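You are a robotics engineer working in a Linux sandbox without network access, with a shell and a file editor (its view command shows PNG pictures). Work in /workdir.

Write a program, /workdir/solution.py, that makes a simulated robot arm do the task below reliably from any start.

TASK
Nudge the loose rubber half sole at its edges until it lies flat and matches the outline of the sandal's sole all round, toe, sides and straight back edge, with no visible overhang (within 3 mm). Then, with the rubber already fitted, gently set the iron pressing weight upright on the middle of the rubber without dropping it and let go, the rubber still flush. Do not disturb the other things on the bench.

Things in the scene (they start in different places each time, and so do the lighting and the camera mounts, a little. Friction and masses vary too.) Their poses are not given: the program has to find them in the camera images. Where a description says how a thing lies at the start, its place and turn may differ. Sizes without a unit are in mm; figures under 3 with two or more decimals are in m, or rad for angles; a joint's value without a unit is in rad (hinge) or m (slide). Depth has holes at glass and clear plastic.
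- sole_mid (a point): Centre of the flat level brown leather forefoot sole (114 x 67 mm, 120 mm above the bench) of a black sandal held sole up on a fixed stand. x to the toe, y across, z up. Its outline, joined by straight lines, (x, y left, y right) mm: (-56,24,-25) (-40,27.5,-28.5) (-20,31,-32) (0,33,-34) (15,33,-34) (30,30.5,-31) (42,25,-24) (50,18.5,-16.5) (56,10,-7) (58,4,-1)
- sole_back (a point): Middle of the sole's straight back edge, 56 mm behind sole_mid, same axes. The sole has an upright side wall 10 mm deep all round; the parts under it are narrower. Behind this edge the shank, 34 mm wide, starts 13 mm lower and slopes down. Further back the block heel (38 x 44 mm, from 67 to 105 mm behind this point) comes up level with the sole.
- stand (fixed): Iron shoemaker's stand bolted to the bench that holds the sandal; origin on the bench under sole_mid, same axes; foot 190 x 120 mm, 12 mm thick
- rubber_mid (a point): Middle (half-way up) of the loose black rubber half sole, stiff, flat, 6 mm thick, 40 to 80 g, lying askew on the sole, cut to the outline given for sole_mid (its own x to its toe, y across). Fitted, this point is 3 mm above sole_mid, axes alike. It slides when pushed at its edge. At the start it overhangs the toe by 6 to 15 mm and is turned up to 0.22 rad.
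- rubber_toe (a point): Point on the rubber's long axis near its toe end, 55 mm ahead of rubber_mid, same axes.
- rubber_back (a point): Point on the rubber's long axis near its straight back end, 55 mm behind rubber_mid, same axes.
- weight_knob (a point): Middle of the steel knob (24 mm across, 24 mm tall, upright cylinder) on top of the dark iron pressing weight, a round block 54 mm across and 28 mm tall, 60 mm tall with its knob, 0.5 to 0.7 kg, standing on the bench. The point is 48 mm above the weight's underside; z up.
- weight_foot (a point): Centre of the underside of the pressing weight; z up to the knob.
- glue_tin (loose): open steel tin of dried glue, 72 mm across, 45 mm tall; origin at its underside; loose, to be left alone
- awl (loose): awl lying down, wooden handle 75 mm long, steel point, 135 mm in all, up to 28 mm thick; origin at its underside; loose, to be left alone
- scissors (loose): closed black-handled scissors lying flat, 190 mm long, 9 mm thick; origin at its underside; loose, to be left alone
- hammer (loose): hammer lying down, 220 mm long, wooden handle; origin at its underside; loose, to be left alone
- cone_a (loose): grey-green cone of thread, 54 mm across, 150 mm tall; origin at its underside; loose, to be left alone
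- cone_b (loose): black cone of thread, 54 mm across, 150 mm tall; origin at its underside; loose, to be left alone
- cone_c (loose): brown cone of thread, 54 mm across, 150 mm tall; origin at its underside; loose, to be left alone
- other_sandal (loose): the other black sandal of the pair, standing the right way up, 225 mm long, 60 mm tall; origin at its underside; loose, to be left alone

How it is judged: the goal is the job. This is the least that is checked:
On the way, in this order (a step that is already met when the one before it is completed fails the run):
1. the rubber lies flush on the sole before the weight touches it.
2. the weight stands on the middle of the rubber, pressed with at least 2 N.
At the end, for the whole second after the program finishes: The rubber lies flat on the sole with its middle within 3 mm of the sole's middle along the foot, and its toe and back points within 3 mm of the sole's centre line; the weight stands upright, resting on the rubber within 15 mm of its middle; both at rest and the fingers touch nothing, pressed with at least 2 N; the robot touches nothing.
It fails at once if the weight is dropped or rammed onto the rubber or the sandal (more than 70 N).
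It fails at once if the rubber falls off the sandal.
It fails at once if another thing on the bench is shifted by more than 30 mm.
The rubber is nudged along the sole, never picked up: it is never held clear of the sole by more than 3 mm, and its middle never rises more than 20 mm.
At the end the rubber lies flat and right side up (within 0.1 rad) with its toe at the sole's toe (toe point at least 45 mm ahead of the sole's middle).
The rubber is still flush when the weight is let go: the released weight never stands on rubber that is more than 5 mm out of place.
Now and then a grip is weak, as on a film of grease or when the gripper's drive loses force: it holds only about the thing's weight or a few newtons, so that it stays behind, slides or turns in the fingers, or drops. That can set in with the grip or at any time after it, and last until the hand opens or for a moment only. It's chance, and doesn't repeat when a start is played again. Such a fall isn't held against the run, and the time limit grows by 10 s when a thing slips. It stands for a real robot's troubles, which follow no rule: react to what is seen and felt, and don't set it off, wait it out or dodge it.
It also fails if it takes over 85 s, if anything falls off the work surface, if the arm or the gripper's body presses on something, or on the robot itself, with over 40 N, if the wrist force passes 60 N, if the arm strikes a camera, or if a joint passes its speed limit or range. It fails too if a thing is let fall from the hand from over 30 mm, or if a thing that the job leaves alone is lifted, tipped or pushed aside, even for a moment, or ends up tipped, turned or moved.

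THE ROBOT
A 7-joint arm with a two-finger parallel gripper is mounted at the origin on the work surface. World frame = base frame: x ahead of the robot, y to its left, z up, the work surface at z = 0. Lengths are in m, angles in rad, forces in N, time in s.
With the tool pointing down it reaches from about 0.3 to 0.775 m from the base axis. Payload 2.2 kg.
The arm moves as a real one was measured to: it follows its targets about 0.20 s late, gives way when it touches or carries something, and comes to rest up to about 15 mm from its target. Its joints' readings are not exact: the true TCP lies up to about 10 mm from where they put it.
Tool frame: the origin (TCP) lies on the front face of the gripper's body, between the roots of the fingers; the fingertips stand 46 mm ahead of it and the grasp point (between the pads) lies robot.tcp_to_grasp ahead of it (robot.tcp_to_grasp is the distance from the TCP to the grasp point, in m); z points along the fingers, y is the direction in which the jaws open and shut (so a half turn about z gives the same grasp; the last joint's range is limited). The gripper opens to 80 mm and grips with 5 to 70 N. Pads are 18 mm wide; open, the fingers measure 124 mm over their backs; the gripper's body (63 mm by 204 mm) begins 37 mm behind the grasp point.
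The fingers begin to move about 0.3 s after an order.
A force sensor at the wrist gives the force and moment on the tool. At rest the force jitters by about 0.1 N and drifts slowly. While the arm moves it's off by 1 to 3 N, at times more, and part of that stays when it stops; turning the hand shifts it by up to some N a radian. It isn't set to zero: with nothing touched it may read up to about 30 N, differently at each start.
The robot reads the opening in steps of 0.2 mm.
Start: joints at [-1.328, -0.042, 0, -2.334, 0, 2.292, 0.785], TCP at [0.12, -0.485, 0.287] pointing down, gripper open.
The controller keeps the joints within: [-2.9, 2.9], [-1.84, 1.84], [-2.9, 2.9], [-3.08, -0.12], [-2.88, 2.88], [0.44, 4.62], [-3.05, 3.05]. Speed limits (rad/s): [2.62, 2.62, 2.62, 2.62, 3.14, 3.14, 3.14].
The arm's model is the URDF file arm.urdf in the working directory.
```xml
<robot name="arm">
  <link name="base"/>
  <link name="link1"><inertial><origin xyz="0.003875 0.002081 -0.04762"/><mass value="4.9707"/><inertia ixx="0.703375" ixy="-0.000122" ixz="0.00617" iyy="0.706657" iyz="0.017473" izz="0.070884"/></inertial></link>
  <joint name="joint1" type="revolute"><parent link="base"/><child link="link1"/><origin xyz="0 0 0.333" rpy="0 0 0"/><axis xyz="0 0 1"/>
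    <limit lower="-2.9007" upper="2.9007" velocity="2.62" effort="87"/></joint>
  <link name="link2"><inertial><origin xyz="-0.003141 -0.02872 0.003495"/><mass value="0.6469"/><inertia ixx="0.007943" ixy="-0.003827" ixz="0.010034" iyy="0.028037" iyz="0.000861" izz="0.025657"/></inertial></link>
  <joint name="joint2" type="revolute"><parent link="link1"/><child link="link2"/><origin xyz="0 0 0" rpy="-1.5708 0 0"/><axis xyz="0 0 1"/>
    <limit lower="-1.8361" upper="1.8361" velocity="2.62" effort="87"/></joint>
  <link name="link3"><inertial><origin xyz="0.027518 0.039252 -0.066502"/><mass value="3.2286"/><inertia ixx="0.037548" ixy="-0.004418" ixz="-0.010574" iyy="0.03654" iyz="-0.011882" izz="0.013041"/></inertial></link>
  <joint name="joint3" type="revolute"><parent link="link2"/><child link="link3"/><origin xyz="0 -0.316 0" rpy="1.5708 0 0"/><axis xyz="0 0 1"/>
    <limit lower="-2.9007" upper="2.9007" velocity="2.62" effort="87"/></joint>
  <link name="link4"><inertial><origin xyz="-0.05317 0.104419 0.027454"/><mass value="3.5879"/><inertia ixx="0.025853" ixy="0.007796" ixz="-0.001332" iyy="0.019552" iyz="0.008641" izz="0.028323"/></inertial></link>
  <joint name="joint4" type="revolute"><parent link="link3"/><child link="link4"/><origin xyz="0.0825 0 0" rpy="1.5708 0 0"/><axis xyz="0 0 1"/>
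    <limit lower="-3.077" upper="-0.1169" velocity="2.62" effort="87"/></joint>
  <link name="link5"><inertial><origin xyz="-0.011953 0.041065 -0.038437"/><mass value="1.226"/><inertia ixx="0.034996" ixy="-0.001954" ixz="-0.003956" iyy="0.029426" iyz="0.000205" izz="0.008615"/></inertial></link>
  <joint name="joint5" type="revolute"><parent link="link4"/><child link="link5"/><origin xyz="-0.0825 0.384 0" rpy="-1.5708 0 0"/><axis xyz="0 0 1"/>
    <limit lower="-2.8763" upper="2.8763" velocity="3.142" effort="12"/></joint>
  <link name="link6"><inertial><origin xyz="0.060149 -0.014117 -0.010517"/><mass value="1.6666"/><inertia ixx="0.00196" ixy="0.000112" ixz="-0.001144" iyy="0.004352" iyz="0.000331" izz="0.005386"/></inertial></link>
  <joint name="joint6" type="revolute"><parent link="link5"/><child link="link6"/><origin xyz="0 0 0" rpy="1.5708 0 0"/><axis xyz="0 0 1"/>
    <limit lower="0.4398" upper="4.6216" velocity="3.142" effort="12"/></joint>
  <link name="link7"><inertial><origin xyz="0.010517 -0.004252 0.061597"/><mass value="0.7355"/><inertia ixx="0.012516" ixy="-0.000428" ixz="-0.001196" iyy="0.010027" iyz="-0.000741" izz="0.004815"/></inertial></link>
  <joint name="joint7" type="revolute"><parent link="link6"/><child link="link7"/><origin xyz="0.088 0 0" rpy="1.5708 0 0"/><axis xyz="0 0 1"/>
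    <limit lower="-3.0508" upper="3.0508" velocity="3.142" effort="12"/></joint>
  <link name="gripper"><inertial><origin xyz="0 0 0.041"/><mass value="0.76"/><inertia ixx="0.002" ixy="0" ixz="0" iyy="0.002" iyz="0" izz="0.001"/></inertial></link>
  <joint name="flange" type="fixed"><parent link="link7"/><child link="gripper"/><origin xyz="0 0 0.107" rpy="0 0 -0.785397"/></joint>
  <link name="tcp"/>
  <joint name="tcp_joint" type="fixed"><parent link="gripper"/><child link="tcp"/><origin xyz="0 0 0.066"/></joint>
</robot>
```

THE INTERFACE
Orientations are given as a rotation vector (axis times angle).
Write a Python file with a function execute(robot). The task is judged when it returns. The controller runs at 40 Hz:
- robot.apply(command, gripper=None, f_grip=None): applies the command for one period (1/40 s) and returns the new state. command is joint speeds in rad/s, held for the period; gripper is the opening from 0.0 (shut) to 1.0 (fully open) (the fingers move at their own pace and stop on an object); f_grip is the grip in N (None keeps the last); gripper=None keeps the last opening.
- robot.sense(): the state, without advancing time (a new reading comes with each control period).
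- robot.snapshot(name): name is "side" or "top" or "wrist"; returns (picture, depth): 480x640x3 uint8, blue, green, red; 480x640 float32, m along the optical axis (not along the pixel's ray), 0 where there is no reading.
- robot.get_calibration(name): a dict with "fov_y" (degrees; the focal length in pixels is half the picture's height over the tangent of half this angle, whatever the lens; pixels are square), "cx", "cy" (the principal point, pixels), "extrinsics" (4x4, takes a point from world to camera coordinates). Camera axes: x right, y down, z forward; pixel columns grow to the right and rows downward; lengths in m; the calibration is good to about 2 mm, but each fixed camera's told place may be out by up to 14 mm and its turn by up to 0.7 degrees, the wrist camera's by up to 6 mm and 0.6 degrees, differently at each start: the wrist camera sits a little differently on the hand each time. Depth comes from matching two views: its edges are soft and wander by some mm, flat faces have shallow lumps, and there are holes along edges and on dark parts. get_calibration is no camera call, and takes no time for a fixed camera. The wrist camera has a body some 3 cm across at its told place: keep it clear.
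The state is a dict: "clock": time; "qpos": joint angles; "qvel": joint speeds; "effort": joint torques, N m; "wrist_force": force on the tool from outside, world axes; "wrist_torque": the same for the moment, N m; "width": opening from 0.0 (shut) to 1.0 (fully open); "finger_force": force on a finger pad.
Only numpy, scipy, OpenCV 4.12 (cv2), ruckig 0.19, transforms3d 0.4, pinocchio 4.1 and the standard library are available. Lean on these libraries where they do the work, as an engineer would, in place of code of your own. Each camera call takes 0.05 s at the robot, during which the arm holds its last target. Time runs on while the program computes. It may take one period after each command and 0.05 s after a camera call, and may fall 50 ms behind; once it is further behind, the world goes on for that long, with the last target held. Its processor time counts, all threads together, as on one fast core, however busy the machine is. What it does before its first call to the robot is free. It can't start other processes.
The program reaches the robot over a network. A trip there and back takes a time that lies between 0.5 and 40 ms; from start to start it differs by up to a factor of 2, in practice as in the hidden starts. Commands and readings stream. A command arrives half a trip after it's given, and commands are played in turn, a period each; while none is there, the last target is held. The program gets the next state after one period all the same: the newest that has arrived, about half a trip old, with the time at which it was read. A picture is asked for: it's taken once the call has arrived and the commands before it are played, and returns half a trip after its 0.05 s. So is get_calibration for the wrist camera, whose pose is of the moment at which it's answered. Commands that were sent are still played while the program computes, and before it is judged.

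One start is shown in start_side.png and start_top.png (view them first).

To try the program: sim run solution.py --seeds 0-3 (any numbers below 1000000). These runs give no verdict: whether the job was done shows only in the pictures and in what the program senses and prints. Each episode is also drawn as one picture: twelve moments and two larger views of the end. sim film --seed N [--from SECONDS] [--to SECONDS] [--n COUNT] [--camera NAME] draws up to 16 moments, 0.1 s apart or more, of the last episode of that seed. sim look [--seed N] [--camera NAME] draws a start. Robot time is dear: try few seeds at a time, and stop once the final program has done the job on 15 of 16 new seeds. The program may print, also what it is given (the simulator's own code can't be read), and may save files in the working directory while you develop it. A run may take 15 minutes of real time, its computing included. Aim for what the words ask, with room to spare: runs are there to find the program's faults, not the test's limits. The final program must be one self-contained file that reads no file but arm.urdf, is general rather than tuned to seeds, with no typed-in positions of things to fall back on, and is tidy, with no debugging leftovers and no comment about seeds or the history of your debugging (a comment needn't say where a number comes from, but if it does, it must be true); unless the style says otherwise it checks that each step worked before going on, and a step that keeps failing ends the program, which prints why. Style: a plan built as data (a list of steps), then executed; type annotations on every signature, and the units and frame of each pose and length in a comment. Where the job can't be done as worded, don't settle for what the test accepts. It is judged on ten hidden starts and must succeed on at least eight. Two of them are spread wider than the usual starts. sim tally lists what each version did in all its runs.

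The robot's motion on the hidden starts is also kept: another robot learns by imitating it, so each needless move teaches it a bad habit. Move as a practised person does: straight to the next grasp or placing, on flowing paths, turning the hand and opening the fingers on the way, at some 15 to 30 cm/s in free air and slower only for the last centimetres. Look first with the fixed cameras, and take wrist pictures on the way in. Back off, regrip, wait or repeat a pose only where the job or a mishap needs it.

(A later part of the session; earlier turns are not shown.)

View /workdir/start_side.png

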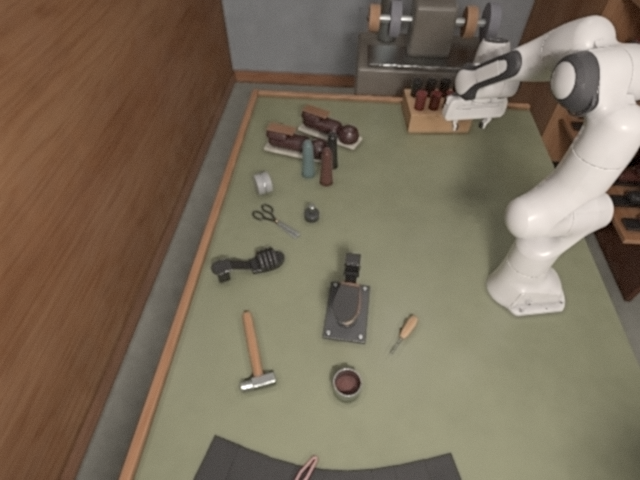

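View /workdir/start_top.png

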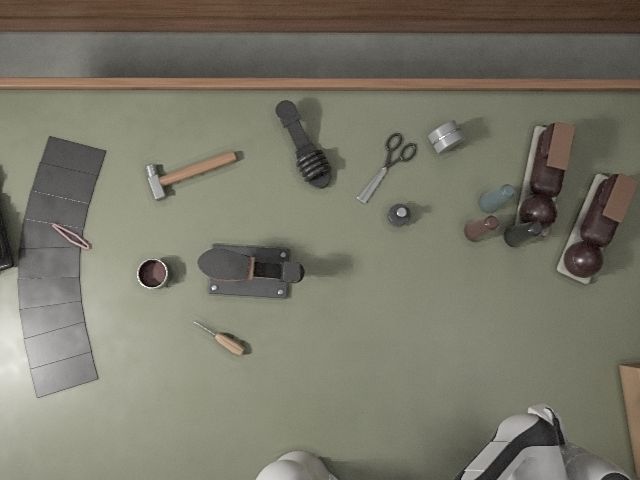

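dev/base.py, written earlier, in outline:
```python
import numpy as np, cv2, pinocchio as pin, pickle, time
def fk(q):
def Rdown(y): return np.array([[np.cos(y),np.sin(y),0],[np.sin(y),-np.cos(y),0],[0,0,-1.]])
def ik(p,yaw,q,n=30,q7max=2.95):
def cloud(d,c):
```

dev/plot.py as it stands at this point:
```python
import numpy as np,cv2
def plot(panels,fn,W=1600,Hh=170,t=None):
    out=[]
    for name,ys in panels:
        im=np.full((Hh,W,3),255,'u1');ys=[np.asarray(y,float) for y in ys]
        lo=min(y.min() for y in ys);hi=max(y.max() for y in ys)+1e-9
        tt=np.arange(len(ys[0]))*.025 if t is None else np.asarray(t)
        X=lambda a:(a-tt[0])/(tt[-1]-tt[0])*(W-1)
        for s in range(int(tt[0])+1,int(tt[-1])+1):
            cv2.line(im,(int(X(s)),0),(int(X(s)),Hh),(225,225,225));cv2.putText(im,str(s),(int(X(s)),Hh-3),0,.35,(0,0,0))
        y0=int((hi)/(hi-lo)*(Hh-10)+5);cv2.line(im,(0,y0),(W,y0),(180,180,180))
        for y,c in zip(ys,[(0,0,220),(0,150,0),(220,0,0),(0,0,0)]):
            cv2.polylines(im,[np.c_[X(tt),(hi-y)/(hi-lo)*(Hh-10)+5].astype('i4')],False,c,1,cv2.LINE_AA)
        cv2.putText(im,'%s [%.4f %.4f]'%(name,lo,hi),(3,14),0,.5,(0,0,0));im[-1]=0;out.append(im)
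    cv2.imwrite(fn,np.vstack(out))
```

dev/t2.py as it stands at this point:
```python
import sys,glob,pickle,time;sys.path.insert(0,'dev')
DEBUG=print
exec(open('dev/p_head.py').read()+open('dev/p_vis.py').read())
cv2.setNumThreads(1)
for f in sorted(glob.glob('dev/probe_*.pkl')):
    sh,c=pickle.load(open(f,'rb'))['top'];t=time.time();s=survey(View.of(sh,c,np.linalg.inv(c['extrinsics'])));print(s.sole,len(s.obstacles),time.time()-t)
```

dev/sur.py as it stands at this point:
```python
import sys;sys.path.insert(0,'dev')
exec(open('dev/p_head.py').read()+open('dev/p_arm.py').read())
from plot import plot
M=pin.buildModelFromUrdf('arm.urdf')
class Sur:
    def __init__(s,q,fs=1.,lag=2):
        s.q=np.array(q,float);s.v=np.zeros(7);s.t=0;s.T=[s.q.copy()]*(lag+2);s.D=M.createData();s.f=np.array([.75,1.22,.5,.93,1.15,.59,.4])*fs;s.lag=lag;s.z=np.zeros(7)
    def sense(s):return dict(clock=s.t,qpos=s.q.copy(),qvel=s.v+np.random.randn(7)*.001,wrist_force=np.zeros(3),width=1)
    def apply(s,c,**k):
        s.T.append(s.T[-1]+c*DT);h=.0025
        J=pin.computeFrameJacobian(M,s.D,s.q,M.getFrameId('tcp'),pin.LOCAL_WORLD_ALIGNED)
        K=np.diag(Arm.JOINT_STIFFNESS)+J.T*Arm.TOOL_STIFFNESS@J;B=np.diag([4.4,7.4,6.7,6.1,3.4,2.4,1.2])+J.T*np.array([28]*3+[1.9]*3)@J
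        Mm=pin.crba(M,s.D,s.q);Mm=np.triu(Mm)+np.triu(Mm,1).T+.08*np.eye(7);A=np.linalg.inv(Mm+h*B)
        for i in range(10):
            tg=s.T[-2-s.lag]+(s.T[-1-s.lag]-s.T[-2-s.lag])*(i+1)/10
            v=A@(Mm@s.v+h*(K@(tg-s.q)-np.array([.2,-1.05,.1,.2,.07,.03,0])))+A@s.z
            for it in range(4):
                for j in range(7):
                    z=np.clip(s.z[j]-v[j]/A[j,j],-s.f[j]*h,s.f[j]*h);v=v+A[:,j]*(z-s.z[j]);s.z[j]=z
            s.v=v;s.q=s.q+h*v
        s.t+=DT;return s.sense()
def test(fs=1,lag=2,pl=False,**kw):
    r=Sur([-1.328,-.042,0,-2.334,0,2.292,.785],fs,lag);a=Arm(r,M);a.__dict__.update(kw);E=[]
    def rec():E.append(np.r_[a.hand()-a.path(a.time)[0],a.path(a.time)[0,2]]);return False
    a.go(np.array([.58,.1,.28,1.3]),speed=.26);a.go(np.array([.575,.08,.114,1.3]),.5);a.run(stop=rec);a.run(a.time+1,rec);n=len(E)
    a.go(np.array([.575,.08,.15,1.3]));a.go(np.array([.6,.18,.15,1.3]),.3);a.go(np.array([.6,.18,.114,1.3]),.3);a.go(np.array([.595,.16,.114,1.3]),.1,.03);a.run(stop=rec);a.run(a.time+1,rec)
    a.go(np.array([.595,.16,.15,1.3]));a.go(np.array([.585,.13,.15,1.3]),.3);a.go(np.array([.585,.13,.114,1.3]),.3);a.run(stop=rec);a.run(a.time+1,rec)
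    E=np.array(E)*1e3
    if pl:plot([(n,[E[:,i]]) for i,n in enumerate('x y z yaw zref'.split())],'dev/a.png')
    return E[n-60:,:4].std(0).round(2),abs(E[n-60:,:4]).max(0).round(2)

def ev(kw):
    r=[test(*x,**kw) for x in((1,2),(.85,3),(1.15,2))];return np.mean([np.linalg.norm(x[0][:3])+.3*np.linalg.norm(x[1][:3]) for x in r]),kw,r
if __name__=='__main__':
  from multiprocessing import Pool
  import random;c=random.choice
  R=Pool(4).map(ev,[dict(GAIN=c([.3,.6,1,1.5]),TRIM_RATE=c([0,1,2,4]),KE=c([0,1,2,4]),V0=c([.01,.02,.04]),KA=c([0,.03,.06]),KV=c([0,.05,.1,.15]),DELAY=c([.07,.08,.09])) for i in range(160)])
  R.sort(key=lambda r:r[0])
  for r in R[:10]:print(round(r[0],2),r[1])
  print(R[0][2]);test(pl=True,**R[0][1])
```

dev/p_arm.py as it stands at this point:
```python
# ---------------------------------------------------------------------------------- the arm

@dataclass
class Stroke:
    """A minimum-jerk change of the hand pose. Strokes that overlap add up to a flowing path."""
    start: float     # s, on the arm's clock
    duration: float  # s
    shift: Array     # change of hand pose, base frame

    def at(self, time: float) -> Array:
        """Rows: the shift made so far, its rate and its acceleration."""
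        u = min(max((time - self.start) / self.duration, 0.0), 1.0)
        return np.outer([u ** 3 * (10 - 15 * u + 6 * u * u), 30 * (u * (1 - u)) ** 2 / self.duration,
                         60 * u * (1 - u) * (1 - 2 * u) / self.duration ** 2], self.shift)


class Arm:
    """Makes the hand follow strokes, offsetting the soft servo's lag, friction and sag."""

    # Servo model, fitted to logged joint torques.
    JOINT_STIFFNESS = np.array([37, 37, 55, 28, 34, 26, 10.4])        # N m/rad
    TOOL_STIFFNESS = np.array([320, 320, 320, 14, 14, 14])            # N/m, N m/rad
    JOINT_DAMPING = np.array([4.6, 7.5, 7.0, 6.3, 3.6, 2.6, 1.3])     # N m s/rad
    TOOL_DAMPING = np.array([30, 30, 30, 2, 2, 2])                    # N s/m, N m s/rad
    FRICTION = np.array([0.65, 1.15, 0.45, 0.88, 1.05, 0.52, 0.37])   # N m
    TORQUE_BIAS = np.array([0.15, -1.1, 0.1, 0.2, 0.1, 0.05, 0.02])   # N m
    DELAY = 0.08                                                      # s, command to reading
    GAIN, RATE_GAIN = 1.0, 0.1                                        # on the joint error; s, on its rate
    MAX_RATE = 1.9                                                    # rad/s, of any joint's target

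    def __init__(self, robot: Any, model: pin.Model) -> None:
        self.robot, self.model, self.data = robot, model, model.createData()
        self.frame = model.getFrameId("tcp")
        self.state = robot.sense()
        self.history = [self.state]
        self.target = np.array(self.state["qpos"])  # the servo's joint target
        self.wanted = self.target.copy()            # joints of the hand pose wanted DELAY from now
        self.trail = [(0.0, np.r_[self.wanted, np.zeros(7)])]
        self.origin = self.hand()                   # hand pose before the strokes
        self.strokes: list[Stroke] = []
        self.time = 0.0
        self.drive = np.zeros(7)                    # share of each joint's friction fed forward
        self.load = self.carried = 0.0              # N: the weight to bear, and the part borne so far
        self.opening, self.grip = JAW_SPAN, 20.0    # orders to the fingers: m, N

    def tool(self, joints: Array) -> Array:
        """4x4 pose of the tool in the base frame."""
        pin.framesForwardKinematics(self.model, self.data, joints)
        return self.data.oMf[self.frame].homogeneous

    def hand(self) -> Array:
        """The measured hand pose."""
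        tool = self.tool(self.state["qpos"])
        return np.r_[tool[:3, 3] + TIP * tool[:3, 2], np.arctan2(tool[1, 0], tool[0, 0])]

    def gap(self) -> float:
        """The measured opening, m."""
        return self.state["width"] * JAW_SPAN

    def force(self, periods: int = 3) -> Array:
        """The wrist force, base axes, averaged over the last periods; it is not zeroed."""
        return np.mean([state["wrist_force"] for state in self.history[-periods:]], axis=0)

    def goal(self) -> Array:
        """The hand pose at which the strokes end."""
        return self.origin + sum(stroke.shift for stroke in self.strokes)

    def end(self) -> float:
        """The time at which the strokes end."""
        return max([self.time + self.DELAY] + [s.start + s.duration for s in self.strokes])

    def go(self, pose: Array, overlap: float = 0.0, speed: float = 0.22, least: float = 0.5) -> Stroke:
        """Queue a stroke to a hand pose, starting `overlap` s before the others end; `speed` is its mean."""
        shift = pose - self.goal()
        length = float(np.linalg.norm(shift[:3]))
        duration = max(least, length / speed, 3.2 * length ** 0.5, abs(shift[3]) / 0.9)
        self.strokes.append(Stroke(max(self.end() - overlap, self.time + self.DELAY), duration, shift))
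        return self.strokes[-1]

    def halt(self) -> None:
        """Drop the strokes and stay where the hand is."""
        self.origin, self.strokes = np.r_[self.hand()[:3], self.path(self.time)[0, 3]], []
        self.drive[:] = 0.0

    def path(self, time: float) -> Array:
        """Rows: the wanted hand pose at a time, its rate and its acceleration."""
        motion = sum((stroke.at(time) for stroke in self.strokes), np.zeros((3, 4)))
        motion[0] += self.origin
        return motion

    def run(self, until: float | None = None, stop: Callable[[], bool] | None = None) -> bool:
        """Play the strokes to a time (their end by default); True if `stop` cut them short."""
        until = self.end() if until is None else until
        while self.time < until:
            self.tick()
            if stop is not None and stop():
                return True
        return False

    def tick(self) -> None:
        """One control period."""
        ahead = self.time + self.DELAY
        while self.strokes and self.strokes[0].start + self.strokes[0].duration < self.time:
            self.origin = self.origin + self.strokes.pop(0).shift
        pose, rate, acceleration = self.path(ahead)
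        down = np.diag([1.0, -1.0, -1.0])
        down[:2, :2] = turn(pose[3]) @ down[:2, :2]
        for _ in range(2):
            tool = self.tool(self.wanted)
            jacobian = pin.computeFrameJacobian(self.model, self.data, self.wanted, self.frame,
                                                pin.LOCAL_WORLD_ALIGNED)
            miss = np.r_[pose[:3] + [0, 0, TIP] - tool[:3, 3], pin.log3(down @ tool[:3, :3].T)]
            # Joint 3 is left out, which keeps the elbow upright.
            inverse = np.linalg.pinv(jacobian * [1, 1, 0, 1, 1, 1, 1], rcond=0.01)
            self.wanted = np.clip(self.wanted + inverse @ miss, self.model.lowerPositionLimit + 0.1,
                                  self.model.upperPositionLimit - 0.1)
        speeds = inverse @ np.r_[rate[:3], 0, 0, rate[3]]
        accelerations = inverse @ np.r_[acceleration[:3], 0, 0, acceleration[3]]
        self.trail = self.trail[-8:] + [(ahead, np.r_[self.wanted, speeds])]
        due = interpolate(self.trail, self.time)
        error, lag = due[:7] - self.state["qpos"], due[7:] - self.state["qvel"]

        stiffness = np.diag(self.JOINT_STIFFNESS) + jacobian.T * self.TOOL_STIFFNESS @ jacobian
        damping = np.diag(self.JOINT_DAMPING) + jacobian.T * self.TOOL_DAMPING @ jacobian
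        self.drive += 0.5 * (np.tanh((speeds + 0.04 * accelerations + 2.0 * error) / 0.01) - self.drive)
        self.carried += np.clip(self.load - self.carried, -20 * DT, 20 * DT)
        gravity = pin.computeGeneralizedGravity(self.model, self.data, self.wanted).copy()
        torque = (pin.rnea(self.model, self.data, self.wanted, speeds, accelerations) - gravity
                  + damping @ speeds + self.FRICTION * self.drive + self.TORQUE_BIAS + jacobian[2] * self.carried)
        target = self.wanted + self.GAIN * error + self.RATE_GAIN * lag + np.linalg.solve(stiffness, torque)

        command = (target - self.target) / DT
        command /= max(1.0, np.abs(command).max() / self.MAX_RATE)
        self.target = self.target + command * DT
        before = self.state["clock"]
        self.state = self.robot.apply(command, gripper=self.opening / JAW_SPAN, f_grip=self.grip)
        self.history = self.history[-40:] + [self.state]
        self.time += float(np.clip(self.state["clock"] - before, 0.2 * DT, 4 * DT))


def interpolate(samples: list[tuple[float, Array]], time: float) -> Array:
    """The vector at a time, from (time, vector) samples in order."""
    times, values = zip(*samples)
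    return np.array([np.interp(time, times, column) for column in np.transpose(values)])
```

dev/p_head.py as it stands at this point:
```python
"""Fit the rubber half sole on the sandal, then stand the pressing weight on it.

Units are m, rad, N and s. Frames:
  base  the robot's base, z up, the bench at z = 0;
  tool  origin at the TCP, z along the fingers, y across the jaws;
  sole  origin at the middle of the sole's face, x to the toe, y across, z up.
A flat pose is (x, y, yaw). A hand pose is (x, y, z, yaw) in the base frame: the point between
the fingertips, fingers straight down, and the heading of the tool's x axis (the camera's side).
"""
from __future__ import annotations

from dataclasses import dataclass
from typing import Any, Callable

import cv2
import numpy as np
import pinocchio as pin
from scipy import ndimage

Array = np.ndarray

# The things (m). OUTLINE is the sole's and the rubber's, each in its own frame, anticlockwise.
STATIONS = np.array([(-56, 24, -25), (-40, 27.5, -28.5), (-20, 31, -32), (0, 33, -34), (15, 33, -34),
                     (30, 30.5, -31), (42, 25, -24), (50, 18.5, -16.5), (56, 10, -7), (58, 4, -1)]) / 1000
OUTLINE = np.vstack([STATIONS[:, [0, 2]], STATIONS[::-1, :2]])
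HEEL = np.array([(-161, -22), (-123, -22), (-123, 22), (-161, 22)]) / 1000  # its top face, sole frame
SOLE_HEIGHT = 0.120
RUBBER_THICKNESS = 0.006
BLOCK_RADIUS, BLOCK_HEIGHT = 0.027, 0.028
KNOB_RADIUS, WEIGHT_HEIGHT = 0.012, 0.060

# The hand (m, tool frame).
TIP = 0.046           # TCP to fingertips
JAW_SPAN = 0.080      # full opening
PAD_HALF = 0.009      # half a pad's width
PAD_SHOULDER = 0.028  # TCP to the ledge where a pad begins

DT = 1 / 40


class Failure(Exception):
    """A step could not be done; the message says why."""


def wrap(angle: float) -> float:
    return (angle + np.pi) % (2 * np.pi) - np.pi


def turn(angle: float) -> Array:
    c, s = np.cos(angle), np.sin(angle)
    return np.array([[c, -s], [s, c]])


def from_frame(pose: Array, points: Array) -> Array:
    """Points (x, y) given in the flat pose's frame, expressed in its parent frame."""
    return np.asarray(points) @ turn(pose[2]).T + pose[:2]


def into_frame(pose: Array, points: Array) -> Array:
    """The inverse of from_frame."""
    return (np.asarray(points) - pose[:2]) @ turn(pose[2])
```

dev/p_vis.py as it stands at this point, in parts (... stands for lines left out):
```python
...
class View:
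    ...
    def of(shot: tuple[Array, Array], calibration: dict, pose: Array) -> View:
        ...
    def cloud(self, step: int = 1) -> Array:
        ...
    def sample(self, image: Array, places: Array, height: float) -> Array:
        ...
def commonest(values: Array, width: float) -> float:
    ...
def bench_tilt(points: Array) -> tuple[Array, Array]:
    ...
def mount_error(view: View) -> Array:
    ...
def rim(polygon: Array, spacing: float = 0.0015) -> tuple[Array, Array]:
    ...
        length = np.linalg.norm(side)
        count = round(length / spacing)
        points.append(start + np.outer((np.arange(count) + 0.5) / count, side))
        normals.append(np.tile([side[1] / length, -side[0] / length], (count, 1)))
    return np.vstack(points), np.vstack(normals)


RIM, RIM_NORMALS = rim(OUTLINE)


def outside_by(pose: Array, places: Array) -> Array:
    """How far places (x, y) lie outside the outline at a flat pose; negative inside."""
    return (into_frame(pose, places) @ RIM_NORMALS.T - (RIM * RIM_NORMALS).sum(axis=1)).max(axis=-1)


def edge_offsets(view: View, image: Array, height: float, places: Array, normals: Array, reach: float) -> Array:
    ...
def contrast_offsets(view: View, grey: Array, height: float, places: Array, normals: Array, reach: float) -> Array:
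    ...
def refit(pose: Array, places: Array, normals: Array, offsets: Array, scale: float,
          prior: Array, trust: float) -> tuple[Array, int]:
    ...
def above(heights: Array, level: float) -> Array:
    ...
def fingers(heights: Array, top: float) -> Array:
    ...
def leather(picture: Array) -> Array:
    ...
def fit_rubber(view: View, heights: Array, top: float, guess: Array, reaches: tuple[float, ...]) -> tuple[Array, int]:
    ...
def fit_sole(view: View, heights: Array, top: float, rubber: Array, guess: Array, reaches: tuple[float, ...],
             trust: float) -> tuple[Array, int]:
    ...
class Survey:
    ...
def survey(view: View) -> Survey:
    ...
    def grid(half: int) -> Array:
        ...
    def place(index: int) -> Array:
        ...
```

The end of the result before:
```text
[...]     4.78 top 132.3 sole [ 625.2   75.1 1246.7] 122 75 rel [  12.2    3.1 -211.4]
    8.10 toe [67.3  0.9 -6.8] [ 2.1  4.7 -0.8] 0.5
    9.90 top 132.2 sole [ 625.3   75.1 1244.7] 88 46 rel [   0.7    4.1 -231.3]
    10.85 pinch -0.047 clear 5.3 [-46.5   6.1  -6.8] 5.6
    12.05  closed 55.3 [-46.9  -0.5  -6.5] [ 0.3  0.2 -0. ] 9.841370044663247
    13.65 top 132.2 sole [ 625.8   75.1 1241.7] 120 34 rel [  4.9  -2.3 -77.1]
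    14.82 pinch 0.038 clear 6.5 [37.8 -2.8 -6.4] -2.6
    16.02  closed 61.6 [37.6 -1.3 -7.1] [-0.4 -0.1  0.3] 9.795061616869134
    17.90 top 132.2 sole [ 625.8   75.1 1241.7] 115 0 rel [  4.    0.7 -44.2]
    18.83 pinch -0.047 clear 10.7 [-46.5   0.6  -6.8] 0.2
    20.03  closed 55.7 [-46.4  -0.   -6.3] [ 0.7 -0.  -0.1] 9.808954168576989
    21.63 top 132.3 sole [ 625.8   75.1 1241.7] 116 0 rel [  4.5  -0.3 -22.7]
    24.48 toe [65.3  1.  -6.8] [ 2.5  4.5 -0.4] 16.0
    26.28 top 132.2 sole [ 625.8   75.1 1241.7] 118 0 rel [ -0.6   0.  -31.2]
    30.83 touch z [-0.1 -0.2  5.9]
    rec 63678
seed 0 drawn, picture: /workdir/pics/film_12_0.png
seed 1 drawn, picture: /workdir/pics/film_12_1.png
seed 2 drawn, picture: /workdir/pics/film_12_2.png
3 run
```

```bash
cd /workdir; cat > dev/t3.py <<'E'
import sys,glob,pickle,time;sys.path.insert(0,'dev')
from base import fk
from plot import plot
DEBUG=print
exec(open('dev/p_head.py').read()+open('dev/p_arm.py').read()+open('dev/p_vis.py').read())
np.set_printoptions(precision=2,suppress=True,linewidth=200)
for f in sorted(glob.glob('dev/r_*.pkl')):
    L=pickle.load(open(f,'rb'));E=L['end'];print(f,E['rub']*1e3)
    for n,sh,a,b,i in L['shots'][-2:]:
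        print(a['clock'],b['clock'],[round(l[1]['clock'],3) for l in L['log'][i-1:i+3]],a['qvel'])
        S=[(l[1]['clock'],l[1]['qpos']) for l in L['log'][i-3:i]]+[(b['clock'],b['qpos'])]+[(l[1]['clock'],l[1]['qpos']) for l in L['log'][i:i+3]]
        for dt in(-.075,-.05,-.025,0,.025):
            T=fk(interpolate(S,b['clock']+dt));v=View.of(sh,L['cal_wrist'],T@E['mount'])
            R,_=bench_tilt(v.cloud(8).reshape(-1,3));tip=T[:3,3]+TIP*T[:3,2]
            v.pose[:3,:3]=R@v.pose[:3,:3];v.pose[:3,3]=tip+R@(v.pose[:3,3]-tip)
            P=v.cloud();H=P[...,2];Q=P[::4,::4].reshape(-1,3);Q=Q[(abs(Q[:,2]-.126)<.02)];top=commonest(Q[:,2],.002)
            rub,n=fit_rubber(v,H,top,E['rub'],(.012,.006,.003));print('  ',dt,(rub-E['rub'])*1e3,round((top-E['top'])*1e3,2),n)
R=np.array(L['ref']);F=np.array([l[1]['wrist_force'] for l in L['log']]);C=np.array([l[0] for l in L['log']])
plot([(n,[np.clip((R[:,1+i]-R[:,5+i])*1e3,-8,8)]) for i,n in enumerate('xyz')]+[('z',[R[:,3]]),('F',(F-F[0]).T),('cmd',C[:,[1,3,4,5]].T)],'dev/a.png',t=R[:,0])
cv2.imwrite('dev/b.png',np.hstack([s[1][0] for s in L['shots'][-3:]]))
E
python3 dev/t3.py
```

View /workdir/dev/a.png

View /workdir/pics/film_12_2.png

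```text
dev/r_19779.pkl [ 622.67  -86.7  1789.02]
26.8583 26.9083 [26.858, 26.933, 26.958, 26.983] [-0.07 -0.13 -0.    0.16 -0.   -0.29 -0.06]
   -0.075 [-0.73  0.99  2.7 ] -3.28 71
   -0.05 [-0.57 -0.18  1.53] 0.01 52
   -0.025 [-0.43 -1.25  2.22] 3.01 64
   0 [-0.32 -2.27  3.04] 6.02 61
   0.025 [-0.26 -3.17  3.45] 8.71 64
27.7083 27.7583 [27.708, 27.783, 27.808, 27.833] [ 0.13  0.06  0.   -0.24  0.    0.3   0.13]
   -0.075 [ 0.46 -2.34  1.5 ] 2.93 74
   -0.05 [-0.25 -0.11  2.61] -0.02 67
   -0.025 [-0.59  1.99  1.  ] -2.82 75
   0 [-1.06  4.09  1.22] -5.61 65
   0.025 [-1.38  6.03  0.72] -8.2 71
dev/r_50325.pkl [ 583.47  226.36 1435.86]
26.8833 26.9333 [26.883, 26.958, 26.983, 27.008] [-0.07 -0.26  0.   -0.   -0.   -0.22 -0.07]
   -0.075 [-0.38  1.28  5.39] -3.52 122
   -0.05 [-0.39  0.08  5.26] -0.09 115
   -0.025 [-0.57 -1.05  4.97] 3.08 122
   0 [-0.74 -2.17  4.97] 6.25 116
   0.025 [-1.14 -3.18  5.67] 9.04 112
27.7333 27.7833 [27.733, 27.808, 27.833, 27.858] [ 0.13  0.28 -0.    0.1   0.    0.16  0.13]
   -0.075 [-0.26 -2.39  1.89] 2.89 122
   -0.05 [-0.1  -0.12  2.36] -0.05 114
   -0.025 [0.24 2.11 2.4 ] -2.88 123
   0 [0.59 4.28 2.11] -5.72 123
   0.025 [1.12 6.39 1.65] -8.38 111
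dev/r_63678.pkl [ 625.63   74.54 1210.54]
26.7583 26.8083 [26.758, 26.833, 26.858, 26.883] [-0.07 -0.25  0.   -0.    0.   -0.22 -0.07]
   -0.075 [-0.05  1.   -0.59] -3.43 106
   -0.05 [-0.34 -0.18 -0.7 ] -0.02 112
   -0.025 [-0.73 -1.23 -0.13] 3.14 109
   0 [-1.19 -2.26  0.14] 6.3 110
   0.025 [-1.82 -3.15  0.27] 9.08 104
27.6083 27.6583 [27.608, 27.683, 27.708, 27.733] [0.13 0.28 0.   0.08 0.   0.16 0.13]
   -0.075 [-0.64 -1.88 -0.66] 3.02 80
   -0.05 [-0.03  0.3   0.07] 0.02 81
   -0.025 [ 0.74  2.28 -0.15] -2.85 77
   0 [1.52 4.38 0.27] -5.73 74
   0.025 [ 2.48  6.33 -1.16] -8.38 77
```

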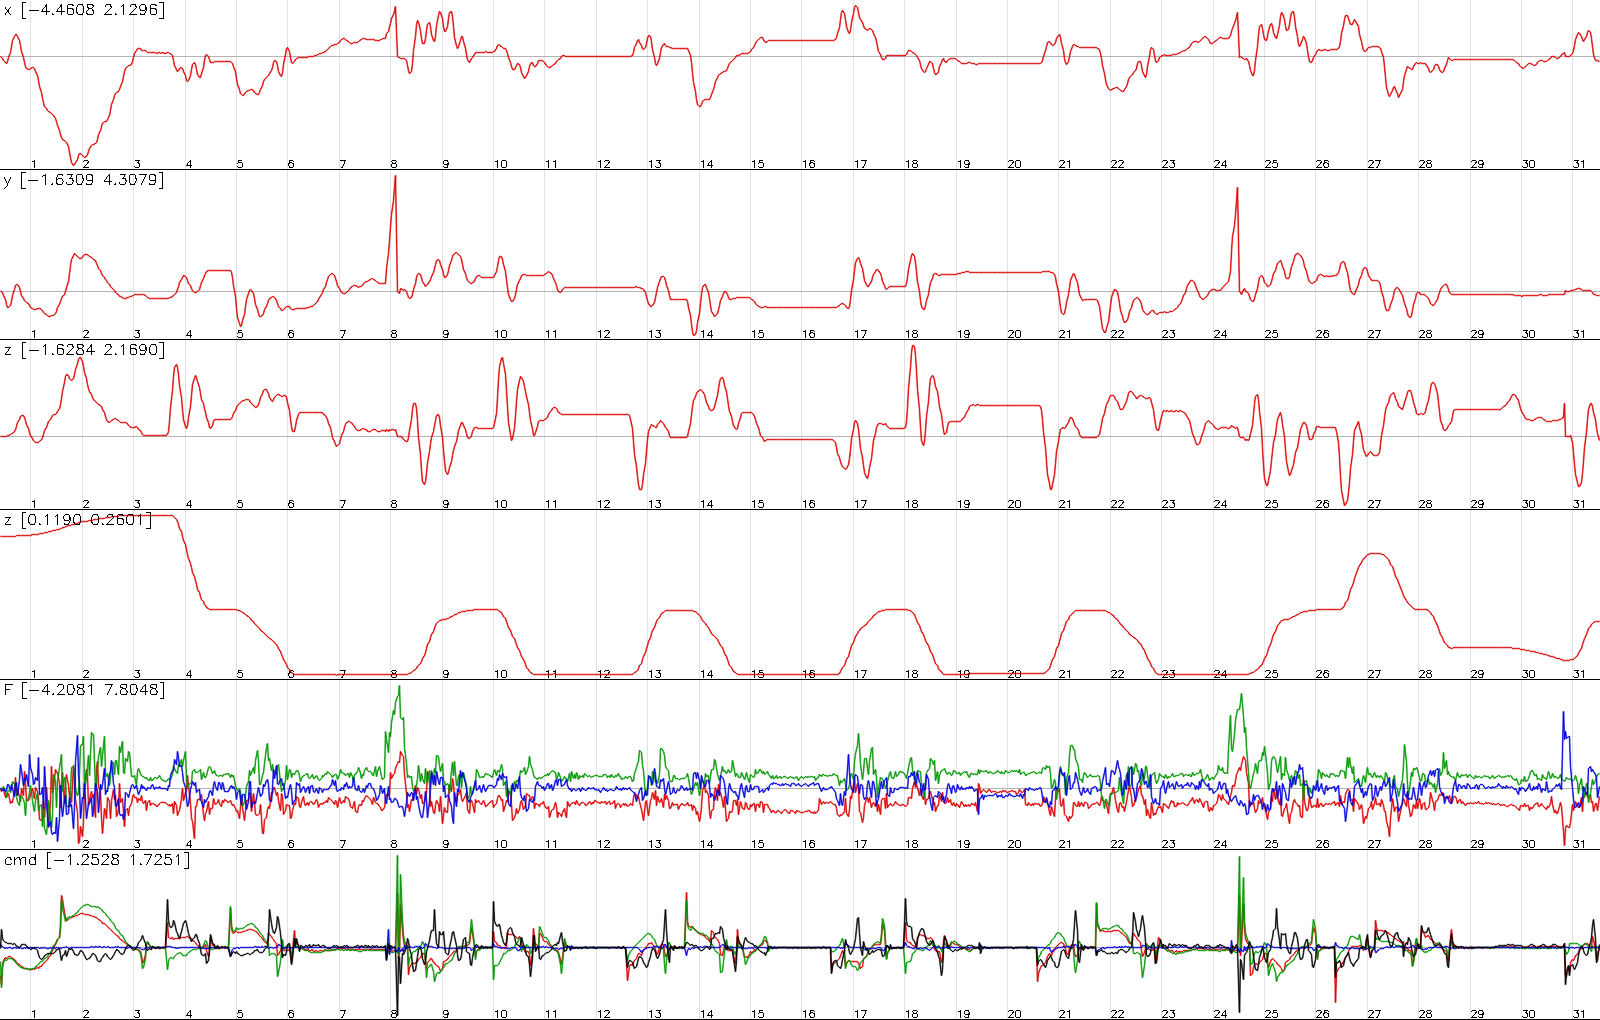

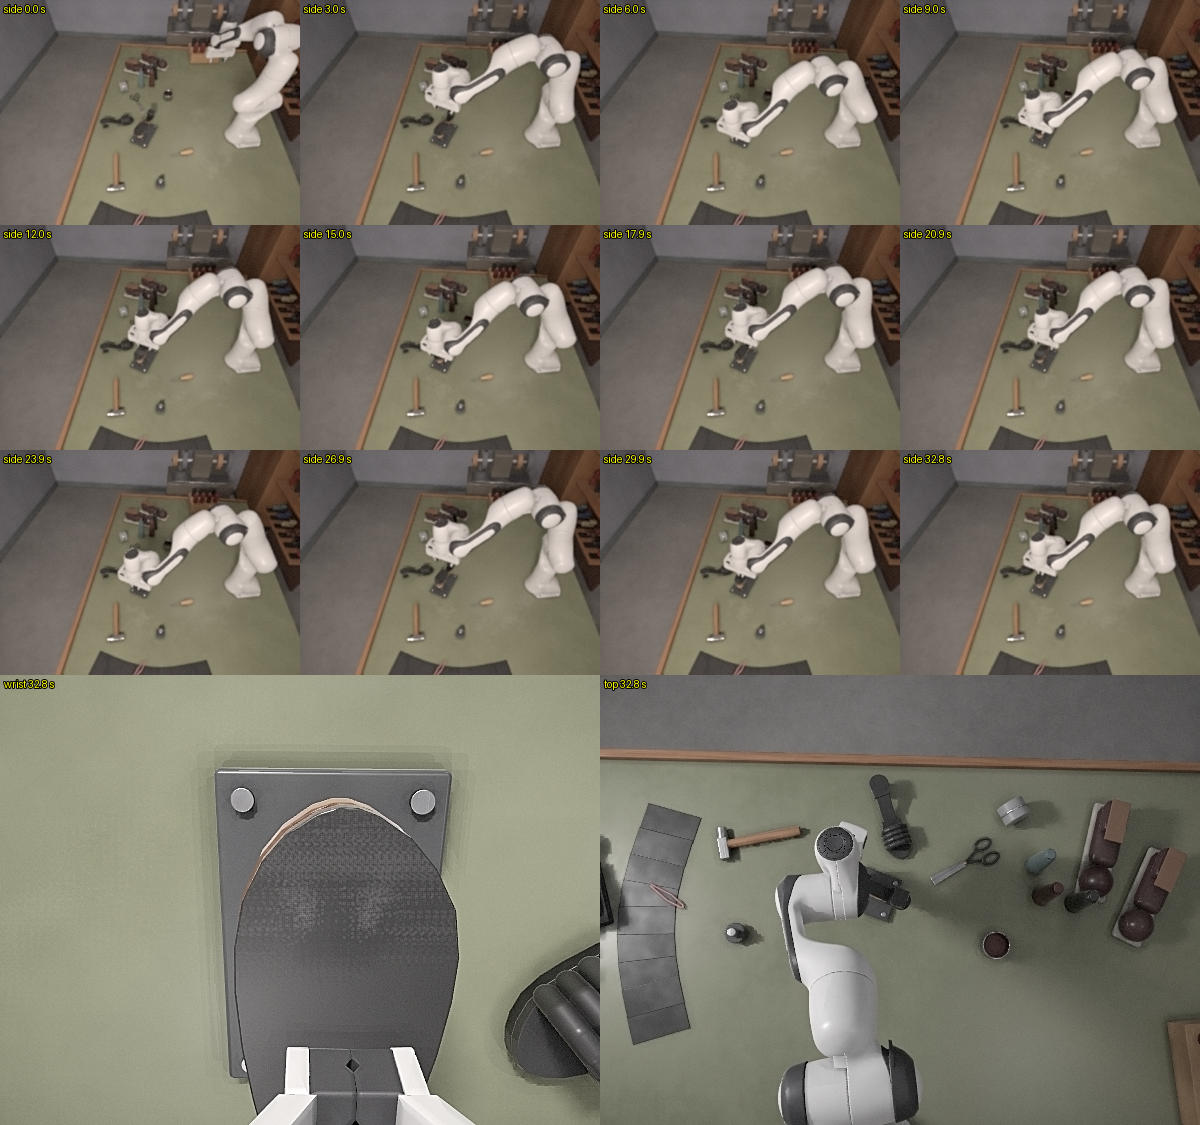

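```bash
cd /workdir; python3 - <<'E'
s=open('dev/p_arm.py').read()
a=s.index("    def halt(");b=s.index("    def path(")
s=s[:a]+'''    def halt(self) -> None:
        """Drop the strokes and stay where the hand is, as on a touch."""
        self.origin, self.strokes = np.r_[self.hand()[:3], self.path(self.time)[0, 3]], []
        self.trail = [(self.time, np.r_[self.state["qpos"], np.zeros(7)])]

    def brake(self) -> None:
        """Drop the strokes and slow to a stop, on the second half of a stroke that has the present speed."""
        now, duration = self.time + self.DELAY, 0.7
        pose, rate, _ = self.path(now)
        shift = rate * duration / 1.875
        self.origin, self.strokes = pose - shift / 2, [Stroke(now - duration / 2, duration, shift)]

'''+s[b:]
a=s.index("        before = self.state");b=s.index("def interpolate")
s=s[:a]+'''        self.note(self.robot.apply(command, gripper=self.opening / JAW_SPAN, f_grip=self.grip))

    def note(self, state: dict) -> None:
        """Take in a new state. The arm's clock skips little, so a long pause makes no jump in the path."""
        self.time += float(np.clip(state["clock"] - self.state["clock"], 0.0, 4 * DT))
        self.state = state
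        self.history = self.history[-40:] + [state]

    def snapshot(self) -> tuple[tuple[Array, Array], Array]:
        """A wrist picture with its depth, and the tool's 4x4 pose (base frame) when it was taken."""
        shot = self.robot.snapshot("wrist")
        self.note(self.robot.sense())
        joints = [(state["clock"], state["qpos"]) for state in self.history[-6:]]
        return shot, self.tool(interpolate(joints, self.state["clock"] - EXPOSURE))


'''+s[b:]
s=s.replace('''        pose, rate, acceleration = self.path(ahead)''','''        pose, rate, acceleration = self.path(ahead)''')
s=s.replace('''        while self.strokes and self.strokes[0].start + self.strokes[0].duration < self.time:
            self.origin = self.origin + self.strokes.pop(0).shift
''','''        while self.strokes and self.strokes[0].start + self.strokes[0].duration < self.time:
            self.origin = self.origin + self.strokes.pop(0).shift
''')
s=s.replace('''    def tick(self)''','''    def wait(self, done: Callable[[], bool], limit: float) -> bool:
        """Play on until `done`, for `limit` s at most; True if it came about."""
        return done() or self.run(self.time + limit, done)

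    def tick(self)''')
open('dev/p_arm.py','w').write(s)
s=open('dev/p_head.py').read().replace("DT = 1 / 40\n","""BODY_HALF = np.array([0.032, 0.102])  # half the gripper body's size along x and y

DT = 1 / 40      # s, the control period
EXPOSURE = 0.05  # s from the taking of a picture to the end of the camera call
""").replace("begins\n\nBODY","begins\nBODY")
open('dev/p_head.py','w').write(s)

s=open('dev/p_vis.py').read()
s=s.replace('''@dataclass
class Survey''','''def find_knob(cloud: Array, near: Array, floors: tuple[float, ...]) -> Array | None:
    """Middle of the knob's top (base frame) of the upright weight nearest a place (x, y), on one of the floors (z)."""
    points, found = cloud.reshape(-1, 3), []
    for floor in floors:
        mask = cv2.morphologyEx((np.abs(cloud[..., 2] - floor - WEIGHT_HEIGHT) < 0.005).astype(np.uint8),
                                cv2.MORPH_CLOSE, np.ones((3, 3)))
        count, labels, boxes, _ = cv2.connectedComponentsWithStats(mask)
        for label in np.flatnonzero(boxes[1:count, cv2.CC_STAT_AREA] > 40) + 1:
            face = cloud[labels == label]
            face = face[np.isfinite(face[:, 2])]
            height = np.median(face[:, 2])
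            face = face[np.abs(face[:, 2] - height) < 0.002, :2]
            if len(face) < 30 or not 0.006 < np.linalg.norm(face.std(axis=0)) < 0.0105:
                continue
            middle = face.mean(axis=0)
            ring = points[np.abs(np.hypot(*(points[:, :2] - middle).T) - 0.020) < 0.004, 2]
            if (np.abs(ring - height + WEIGHT_HEIGHT - BLOCK_HEIGHT) < 0.004).sum() > 0.5 * len(ring) > 0:
                found.append(np.r_[middle, height])
    return min(found, key=lambda knob: np.linalg.norm(knob[:2] - near), default=None)


@dataclass
class Survey''')
open('dev/p_vis.py','w').write(s)
E
cat > dev/p_nudge.py <<'E'
# ---------------------------------------------------------------------------------- planning the nudges
# The fingertips go down beside the sole, so that its wall stops each nudge with the rubber's edge flush there.
# An "offset" is the rubber's flat pose in the sole frame.

RUBBER_CENTRE = np.array([-0.001, 0.0])  # m, about which its friction on the sole is balanced
FRICTION_RADIUS = 0.031                  # m, the sole's friction moment over its friction force
EXTREMES = np.array([(-0.056, 0.024), (-0.056, -0.025), (0.058, 0.0015), (0.042, 0.025), (0.042, -0.024)])


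@dataclass(frozen=True)
class Nudge:
    """A straight push at one place of the outline. Everything is in the sole frame."""
    place: Array    # (x, y) of the contact, m
    normal: Array   # outward unit normal of the outline there
    hand: Array     # (x, y) between the fingertips when the finger meets the sole's wall, m
    opening: float  # m: open to push a side with one pad, shut to push an end with both fingers
    slant: float    # of the force from the normal, rad
    share: float    # of the overhang that is pushed in
    travel: Array   # (x, y) moved by the contact, per unit of overhang pushed in
    effect: Array   # change of offset, per unit of overhang pushed in

    def overhang_row(self) -> Array:
        """The overhang at this place is this row times the offset."""
        return np.r_[self.normal, self.place[0] * self.normal[1] - self.place[1] * self.normal[0]]


def all_nudges() -> list[Nudge]:
    """The pushes to choose from, with what each does to the rubber if the finger does not slide on it."""
    contacts = [((0.058, 0.0015), (1.0, 0.0), (0.058 + PAD_HALF, 0.0015), 0.0, (0.7, 1.0)),
                ((-0.056, 0.0), (-1.0, 0.0), (-0.056 - PAD_HALF, 0.0), 0.0, (1.0,))]
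    for x in (-0.046, -0.034, -0.016, 0.023, 0.035):
        for side, widths in ((1, STATIONS[:, 1]), (-1, STATIONS[:, 2])):
            y, further = np.interp([x, x + 0.001], STATIONS[:, 0], widths)
            normal = side * np.array([y - further, 0.001]) / np.hypot(y - further, 0.001)
            # The pad touches with its corner nearest the sole's widest part.
            contacts.append(((x, y), normal, (x + np.sign(x) * PAD_HALF, y - side * JAW_SPAN / 2), JAW_SPAN, (1.0,)))
    nudges = []
    for place, normal, hand, opening, shares in contacts:
        place, normal = np.array(place), np.array(normal)
        lever = place - RUBBER_CENTRE
        for slant in (0.0, -0.2, 0.2, -0.4, 0.4, -0.55, 0.55) if place[0] > -0.05 else (0.0,):
            force = turn(slant) @ -normal
            spin = (lever[0] * force[1] - lever[1] * force[0]) / FRICTION_RADIUS ** 2
            travel = force + spin * np.array([-lever[1], lever[0]])
            effect = np.r_[force + spin * np.array([RUBBER_CENTRE[1], -RUBBER_CENTRE[0]]), spin]
            inward = -travel @ normal
            if inward > 0.55 * np.linalg.norm(travel):
                nudges += [Nudge(place, normal, np.array(hand), opening, slant, share, travel / inward, effect / inward)
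                           for share in shares]
    return nudges


NUDGES = all_nudges()


def misfit(offset: Array) -> Array:
    """How far the worst point of the rubber's edge is from its place, m, for one offset or an array of them."""
    x, y, yaw = np.moveaxis(offset, -1, 0)[..., None]
    return np.sqrt(((x - yaw * EXTREMES[:, 1]) ** 2 + (y + yaw * EXTREMES[:, 0]) ** 2).max(axis=-1))


def plan_nudges(offset: Array, hand_x: float) -> list[Nudge]:
    """The run of up to four nudges that best fits the rubber; `hand_x` is where the hand is along the sole, m."""
    rows = np.array([nudge.overhang_row() * nudge.share for nudge in NUDGES])
    effects = np.array([nudge.effect for nudge in NUDGES])
    stations = np.array([nudge.hand[0] for nudge in NUDGES])
    risks = np.array([0.25 * nudge.slant ** 2 + 0.05 * (1 - nudge.share) for nudge in NUDGES])
    room = np.array([JAW_SPAN - 2 * abs(nudge.place[1]) - 0.008 if nudge.opening else 1.0 for nudge in NUDGES])
    # A pad near the back must not miss the rubber's corner.
    corners = np.array([(1.0, 0.0, -nudge.place[1]) for nudge in NUDGES])
    corner_room = np.array([nudge.place[0] + 0.053 if nudge.opening else 1.0 for nudge in NUDGES])

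    offsets, costs, hands, runs = offset[None], np.zeros(1), np.array([hand_x]), np.zeros((1, 0), int)
    best_cost, best = np.inf, []
    for _ in range(4):
        pushes = offsets @ rows.T
        run, choice = np.nonzero((pushes > 0.0007) & (pushes < room) & (offsets @ corners.T < corner_room))
        if not len(run):
            break
        pushes = pushes[run, choice]
        offsets = offsets[run] + pushes[:, None] * effects[choice]
        # Costs are in m of misfit: so much for each nudge, for the way to it and for the risk that it slides.
        costs = costs[run] + 0.0005 + 0.003 * np.abs(stations[choice] - hands[run]) + risks[choice] * pushes
        hands, runs = stations[choice], np.c_[runs[run], choice]
        totals = costs + misfit(offsets) + 0.03 * pushes + 0.003 * np.abs(hands - OVERVIEW[0])
        if totals.min() < best_cost:
            best_cost, best = totals.min(), runs[totals.argmin()]
        keep = np.argsort(totals)[:500]
        offsets, costs, hands, runs = offsets[keep], costs[keep], hands[keep], runs[keep]
    return [NUDGES[index] for index in best]


def nudge_path(nudge: Nudge, offset: Array) -> tuple[Array, Array]:
    """Where the hand goes down and where its push ends: (x, y), sole frame, m."""
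    edge = from_frame(offset, RIM)
    if not nudge.opening:
        outward = nudge.normal[0]
        foremost = edge[np.argmax(edge[:, 0] * outward)]
        overhang = (foremost[0] - nudge.place[0]) * outward
        drift = (from_frame(offset, nudge.place) - nudge.place)[1] + nudge.travel[1] * overhang * nudge.share
        wall = nudge.hand + [0, np.clip(drift / 2, -0.005, 0.005)]
        end = wall + nudge.travel * (PRESS if nudge.share == 1 else (nudge.share - 1) * overhang)
        return end - nudge.travel * (overhang * nudge.share + PRESS + STANDOFF), end
    side = np.sign(nudge.place[1])
    slope = nudge.travel / abs(nudge.travel[1])
    both = np.vstack([edge, RIM])
    starts = nudge.hand - np.arange(0.0, 0.03, 0.0005)[:, None] * slope
    between = np.abs(both[:, 0] - starts[:, :1]) < PAD_HALF + 0.002
    gaps = JAW_SPAN / 2 - np.where(between, np.abs(both[:, 1] - starts[:, 1:]), 0).max(axis=1)
    gaps[side * (starts[:, 1] - nudge.hand[1]) < 0] = -1
    return starts[np.argmax(np.minimum(gaps, STANDOFF))], nudge.hand + nudge.travel * PRESS


E
sed -i '/gaps\[side \*/d;/side = np.sign(nudge.place\[1\])/d' dev/p_nudge.py
python3 - <<'E'
s=open('/workdir/dev/p_nudge.py').read()
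s=s.replace('''

@dataclass(frozen''','''STANDOFF = 0.005                         # m left between finger and rubber on the way down
PRESS = 0.001                            # m by which a push is aimed past the sole's wall
OVERVIEW = np.array([-0.030, 0.0, 0.045])  # m, sole frame: the fingertips' place for a view of the whole rubber


@dataclass(frozen''',1)
open('/workdir/dev/p_nudge.py','w').write(s)
E
cat > dev/t4.py <<'E'
import time
exec(open('dev/p_head.py').read()+open('dev/p_vis.py').read()+open('dev/p_nudge.py').read())
np.set_printoptions(precision=1,suppress=True,linewidth=200)
from collections import Counter
rng=np.random.default_rng(0)
def simulate(o,n,c,mu):
    a,b=nudge_path(n,o);o=o.copy();N=int(np.linalg.norm(b-a)/.0002);u=(b-a)/N;clear=None
    R,RN=rim(OUTLINE,.0003);R=np.vstack([R,OUTLINE]);RN=np.vstack([RN,np.zeros_like(OUTLINE)])
    if n.opening:sd=np.sign(n.place[1]);pen=lambda E,h:np.where(abs(E[:,0]-h[0])<PAD_HALF,(E[:,1]-h[1])*sd-.04,-1);nf=np.array([0,sd])
    else:sd=n.normal[0];pen=lambda E,h:np.where(abs(E[:,1]-h[1])<.011,(E[:,0]-h[0])*sd+PAD_HALF,-1);nf=np.array([sd,0])
    U=np.vstack([from_frame(o,R),R]);clear=(.04-abs(U[abs(U[:,0]-a[0])<.009,1]-a[1]).max()) if n.opening else -pen(U,a).max()
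    for i in range(N):
        h=a+u*i
        if pen(R,h).max()>0:break
        E=from_frame(o,R);p=pen(E,h);k=p.argmax()
        if p[k]<=0:continue
        r=E[k]-from_frame(o,RUBBER_CENTRE);t=np.array([-r[1],r[0]]);A=np.eye(2)+np.outer(t,t)/c**2
        f=np.linalg.solve(A,u);nn=nf if not RN[k].any() else turn(o[2])@RN[k]
        ang=np.arctan2(-nn[0]*f[1]+nn[1]*f[0],-nn@f)
        if abs(ang)>np.arctan(mu):f=turn(np.sign(ang)*np.arctan(mu))@-nn
        f*=min(p[k],.0005)/max(-(A@f)@nf,1e-9) ;o+=np.r_[f,t@f/c**2]
    return o,clear
C=Counter();fin=[];cl=[];ts=[]
for k in range(150):
    o=np.array([rng.uniform(.006,.015),rng.uniform(-.008,.008),rng.uniform(-.22,.22)]);o0=o.copy();hx=.02;seq='';c=rng.uniform(.028,.035);mu=rng.uniform(.6,1.2)
    while misfit(o)>.0014 and len(seq)<9:
        t=time.time();p=plan_nudges(o+rng.normal(size=3)*[.0003,.0003,.004],hx);ts.append(time.time()-t)
        if not p:break
        n=p[0];hx=n.hand[0];seq+='T' if hx>.06 else 'H' if hx<-.06 else 'F' if hx>0 else 'B';o,x=simulate(o,n,c,mu);cl.append(x)
    C[seq]+=1;fin.append(misfit(o))
    if len(seq)>5:print(o0*1e3,seq,o*1e3)
print(C.most_common(),np.mean([len(k) for k in C.elements()]),np.percentile(fin,[50,90,100])*1e3,np.percentile(cl,[0,5,50])*1e3,max(ts),len(NUDGES))
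E
OMP_NUM_THREADS=1 python3 dev/t4.py
```

```text
[  13.    -0.4 -162.9] FFFFFFTB [ 0.7  0.1 -1.8]
[  9.4  -7.9 -22.7] BBBBBBTTF [ -0.1   0.3 -25.7]
[('TB', 33), ('TF', 20), ('FTB', 13), ('TFB', 9), ('FB', 8), ('FTF', 7), ('BTB', 7), ('BT', 4), ('BTF', 4), ('FFB', 4), ('TBF', 4), ('FT', 4), ('FTFB', 3), ('FFTB', 2), ('TFBF', 2), ('T', 2), ('TBT', 2), ('FFFTB', 2), ('BTFB', 2), ('FF', 2), ('BBTFB', 1), ('FFFB', 1), ('TFBB', 1), ('BFT', 1), ('TFTB', 1), ('TBTF', 1), ('TTF', 1), ('TFT', 1), ('FFFFFFTB', 1), ('TTTF', 1), ('FBF', 1), ('BFTF', 1), ('TTBF', 1), ('FTT', 1), ('FTFFB', 1), ('BBBBBBTTF', 1)] 2.7333333333333334 [0.7 1.2 1.9] [2.7 4.5 5.3] 0.011104822158813477 77
```

```bash
cd /workdir; python3 - <<'E'
s=open('dev/p_nudge.py').read()
a=s.index("\n    def overhang_row");b=s.index("\n\ndef all_nudges")
s=s[:a]+s[b:]
s=s.replace('''def plan_nudges(''','''def overhangs(offsets: Array) -> Array:
    """For n offsets, how far the rubber stands out where each of the nudges pushes: n x len(NUDGES), m."""
    places, which = np.unique([nudge.place for nudge in NUDGES], axis=0, return_inverse=True)
    cos, sin = np.cos(offsets[:, 2:]), np.sin(offsets[:, 2:])
    dx, dy = places[:, 0] - offsets[:, :1], places[:, 1] - offsets[:, 1:2]
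    depth = -outside_by(np.zeros(3), np.dstack([cos * dx + sin * dy, cos * dy - sin * dx]))
    # The shut fingers are flat, so at the two ends the rubber's furthest corner counts.
    along = offsets[:, :1] + cos * OUTLINE[:, 0] - sin * OUTLINE[:, 1]
    depth[:, 0], depth[:, -1] = places[0, 0] - along.min(axis=1), along.max(axis=1) - places[-1, 0]
    return depth[:, which]


def plan_nudges(''')
s=s.replace("    rows = np.array([nudge.overhang_row() * nudge.share for nudge in NUDGES])\n","    shares = np.array([nudge.share for nudge in NUDGES])\n").replace("pushes = offsets @ rows.T","pushes = overhangs(offsets) * shares")
s=s.replace("* nudge.share for nudge in NUDGES])\n    effects","XX")
s=s.replace("    # A pad near","    # A pad near").replace("effects[choice]","effects[choice]")
s=s.replace('''for nudge in NUDGES])
    stations''','''for nudge in NUDGES])
    stations''')
open('dev/p_nudge.py','w').write(s)
s=open('dev/p_vis.py').read()
s=s.replace('''RIM, RIM_NORMALS = rim(OUTLINE)
''','''RIM, RIM_NORMALS = rim(OUTLINE)
SIDES = np.unique(np.c_[RIM_NORMALS, (RIM * RIM_NORMALS).sum(axis=1)].round(9), axis=0)  # normal, distance (m)
''').replace("(into_frame(pose, places) @ RIM_NORMALS.T - (RIM * RIM_NORMALS).sum(axis=1)).max(axis=-1)","(into_frame(pose, places) @ SIDES[:, :2].T - SIDES[:, 2]).max(axis=-1)")
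open('dev/p_vis.py','w').write(s)
E
OMP_NUM_THREADS=1 python3 dev/t4.py
```

```text
[('TB', 33), ('FTB', 17), ('TF', 15), ('TFB', 13), ('FB', 11), ('BTB', 8), ('FTF', 6), ('BTF', 6), ('BT', 4), ('FFB', 4), ('BFTF', 3), ('FT', 3), ('FF', 3), ('FFTB', 3), ('TFBF', 2), ('TBF', 2), ('F', 2), ('T', 2), ('TTB', 2), ('TFBBF', 2), ('BFTB', 1), ('BFFTF', 1), ('BFT', 1), ('FFF', 1), ('BTFB', 1), ('FBF', 1), ('TBBF', 1), ('BTFBF', 1), ('FBT', 1)] 2.6133333333333333 [0.6 1.2 1.4] [2.7 4.4 5.3] 0.009422063827514648 77
```

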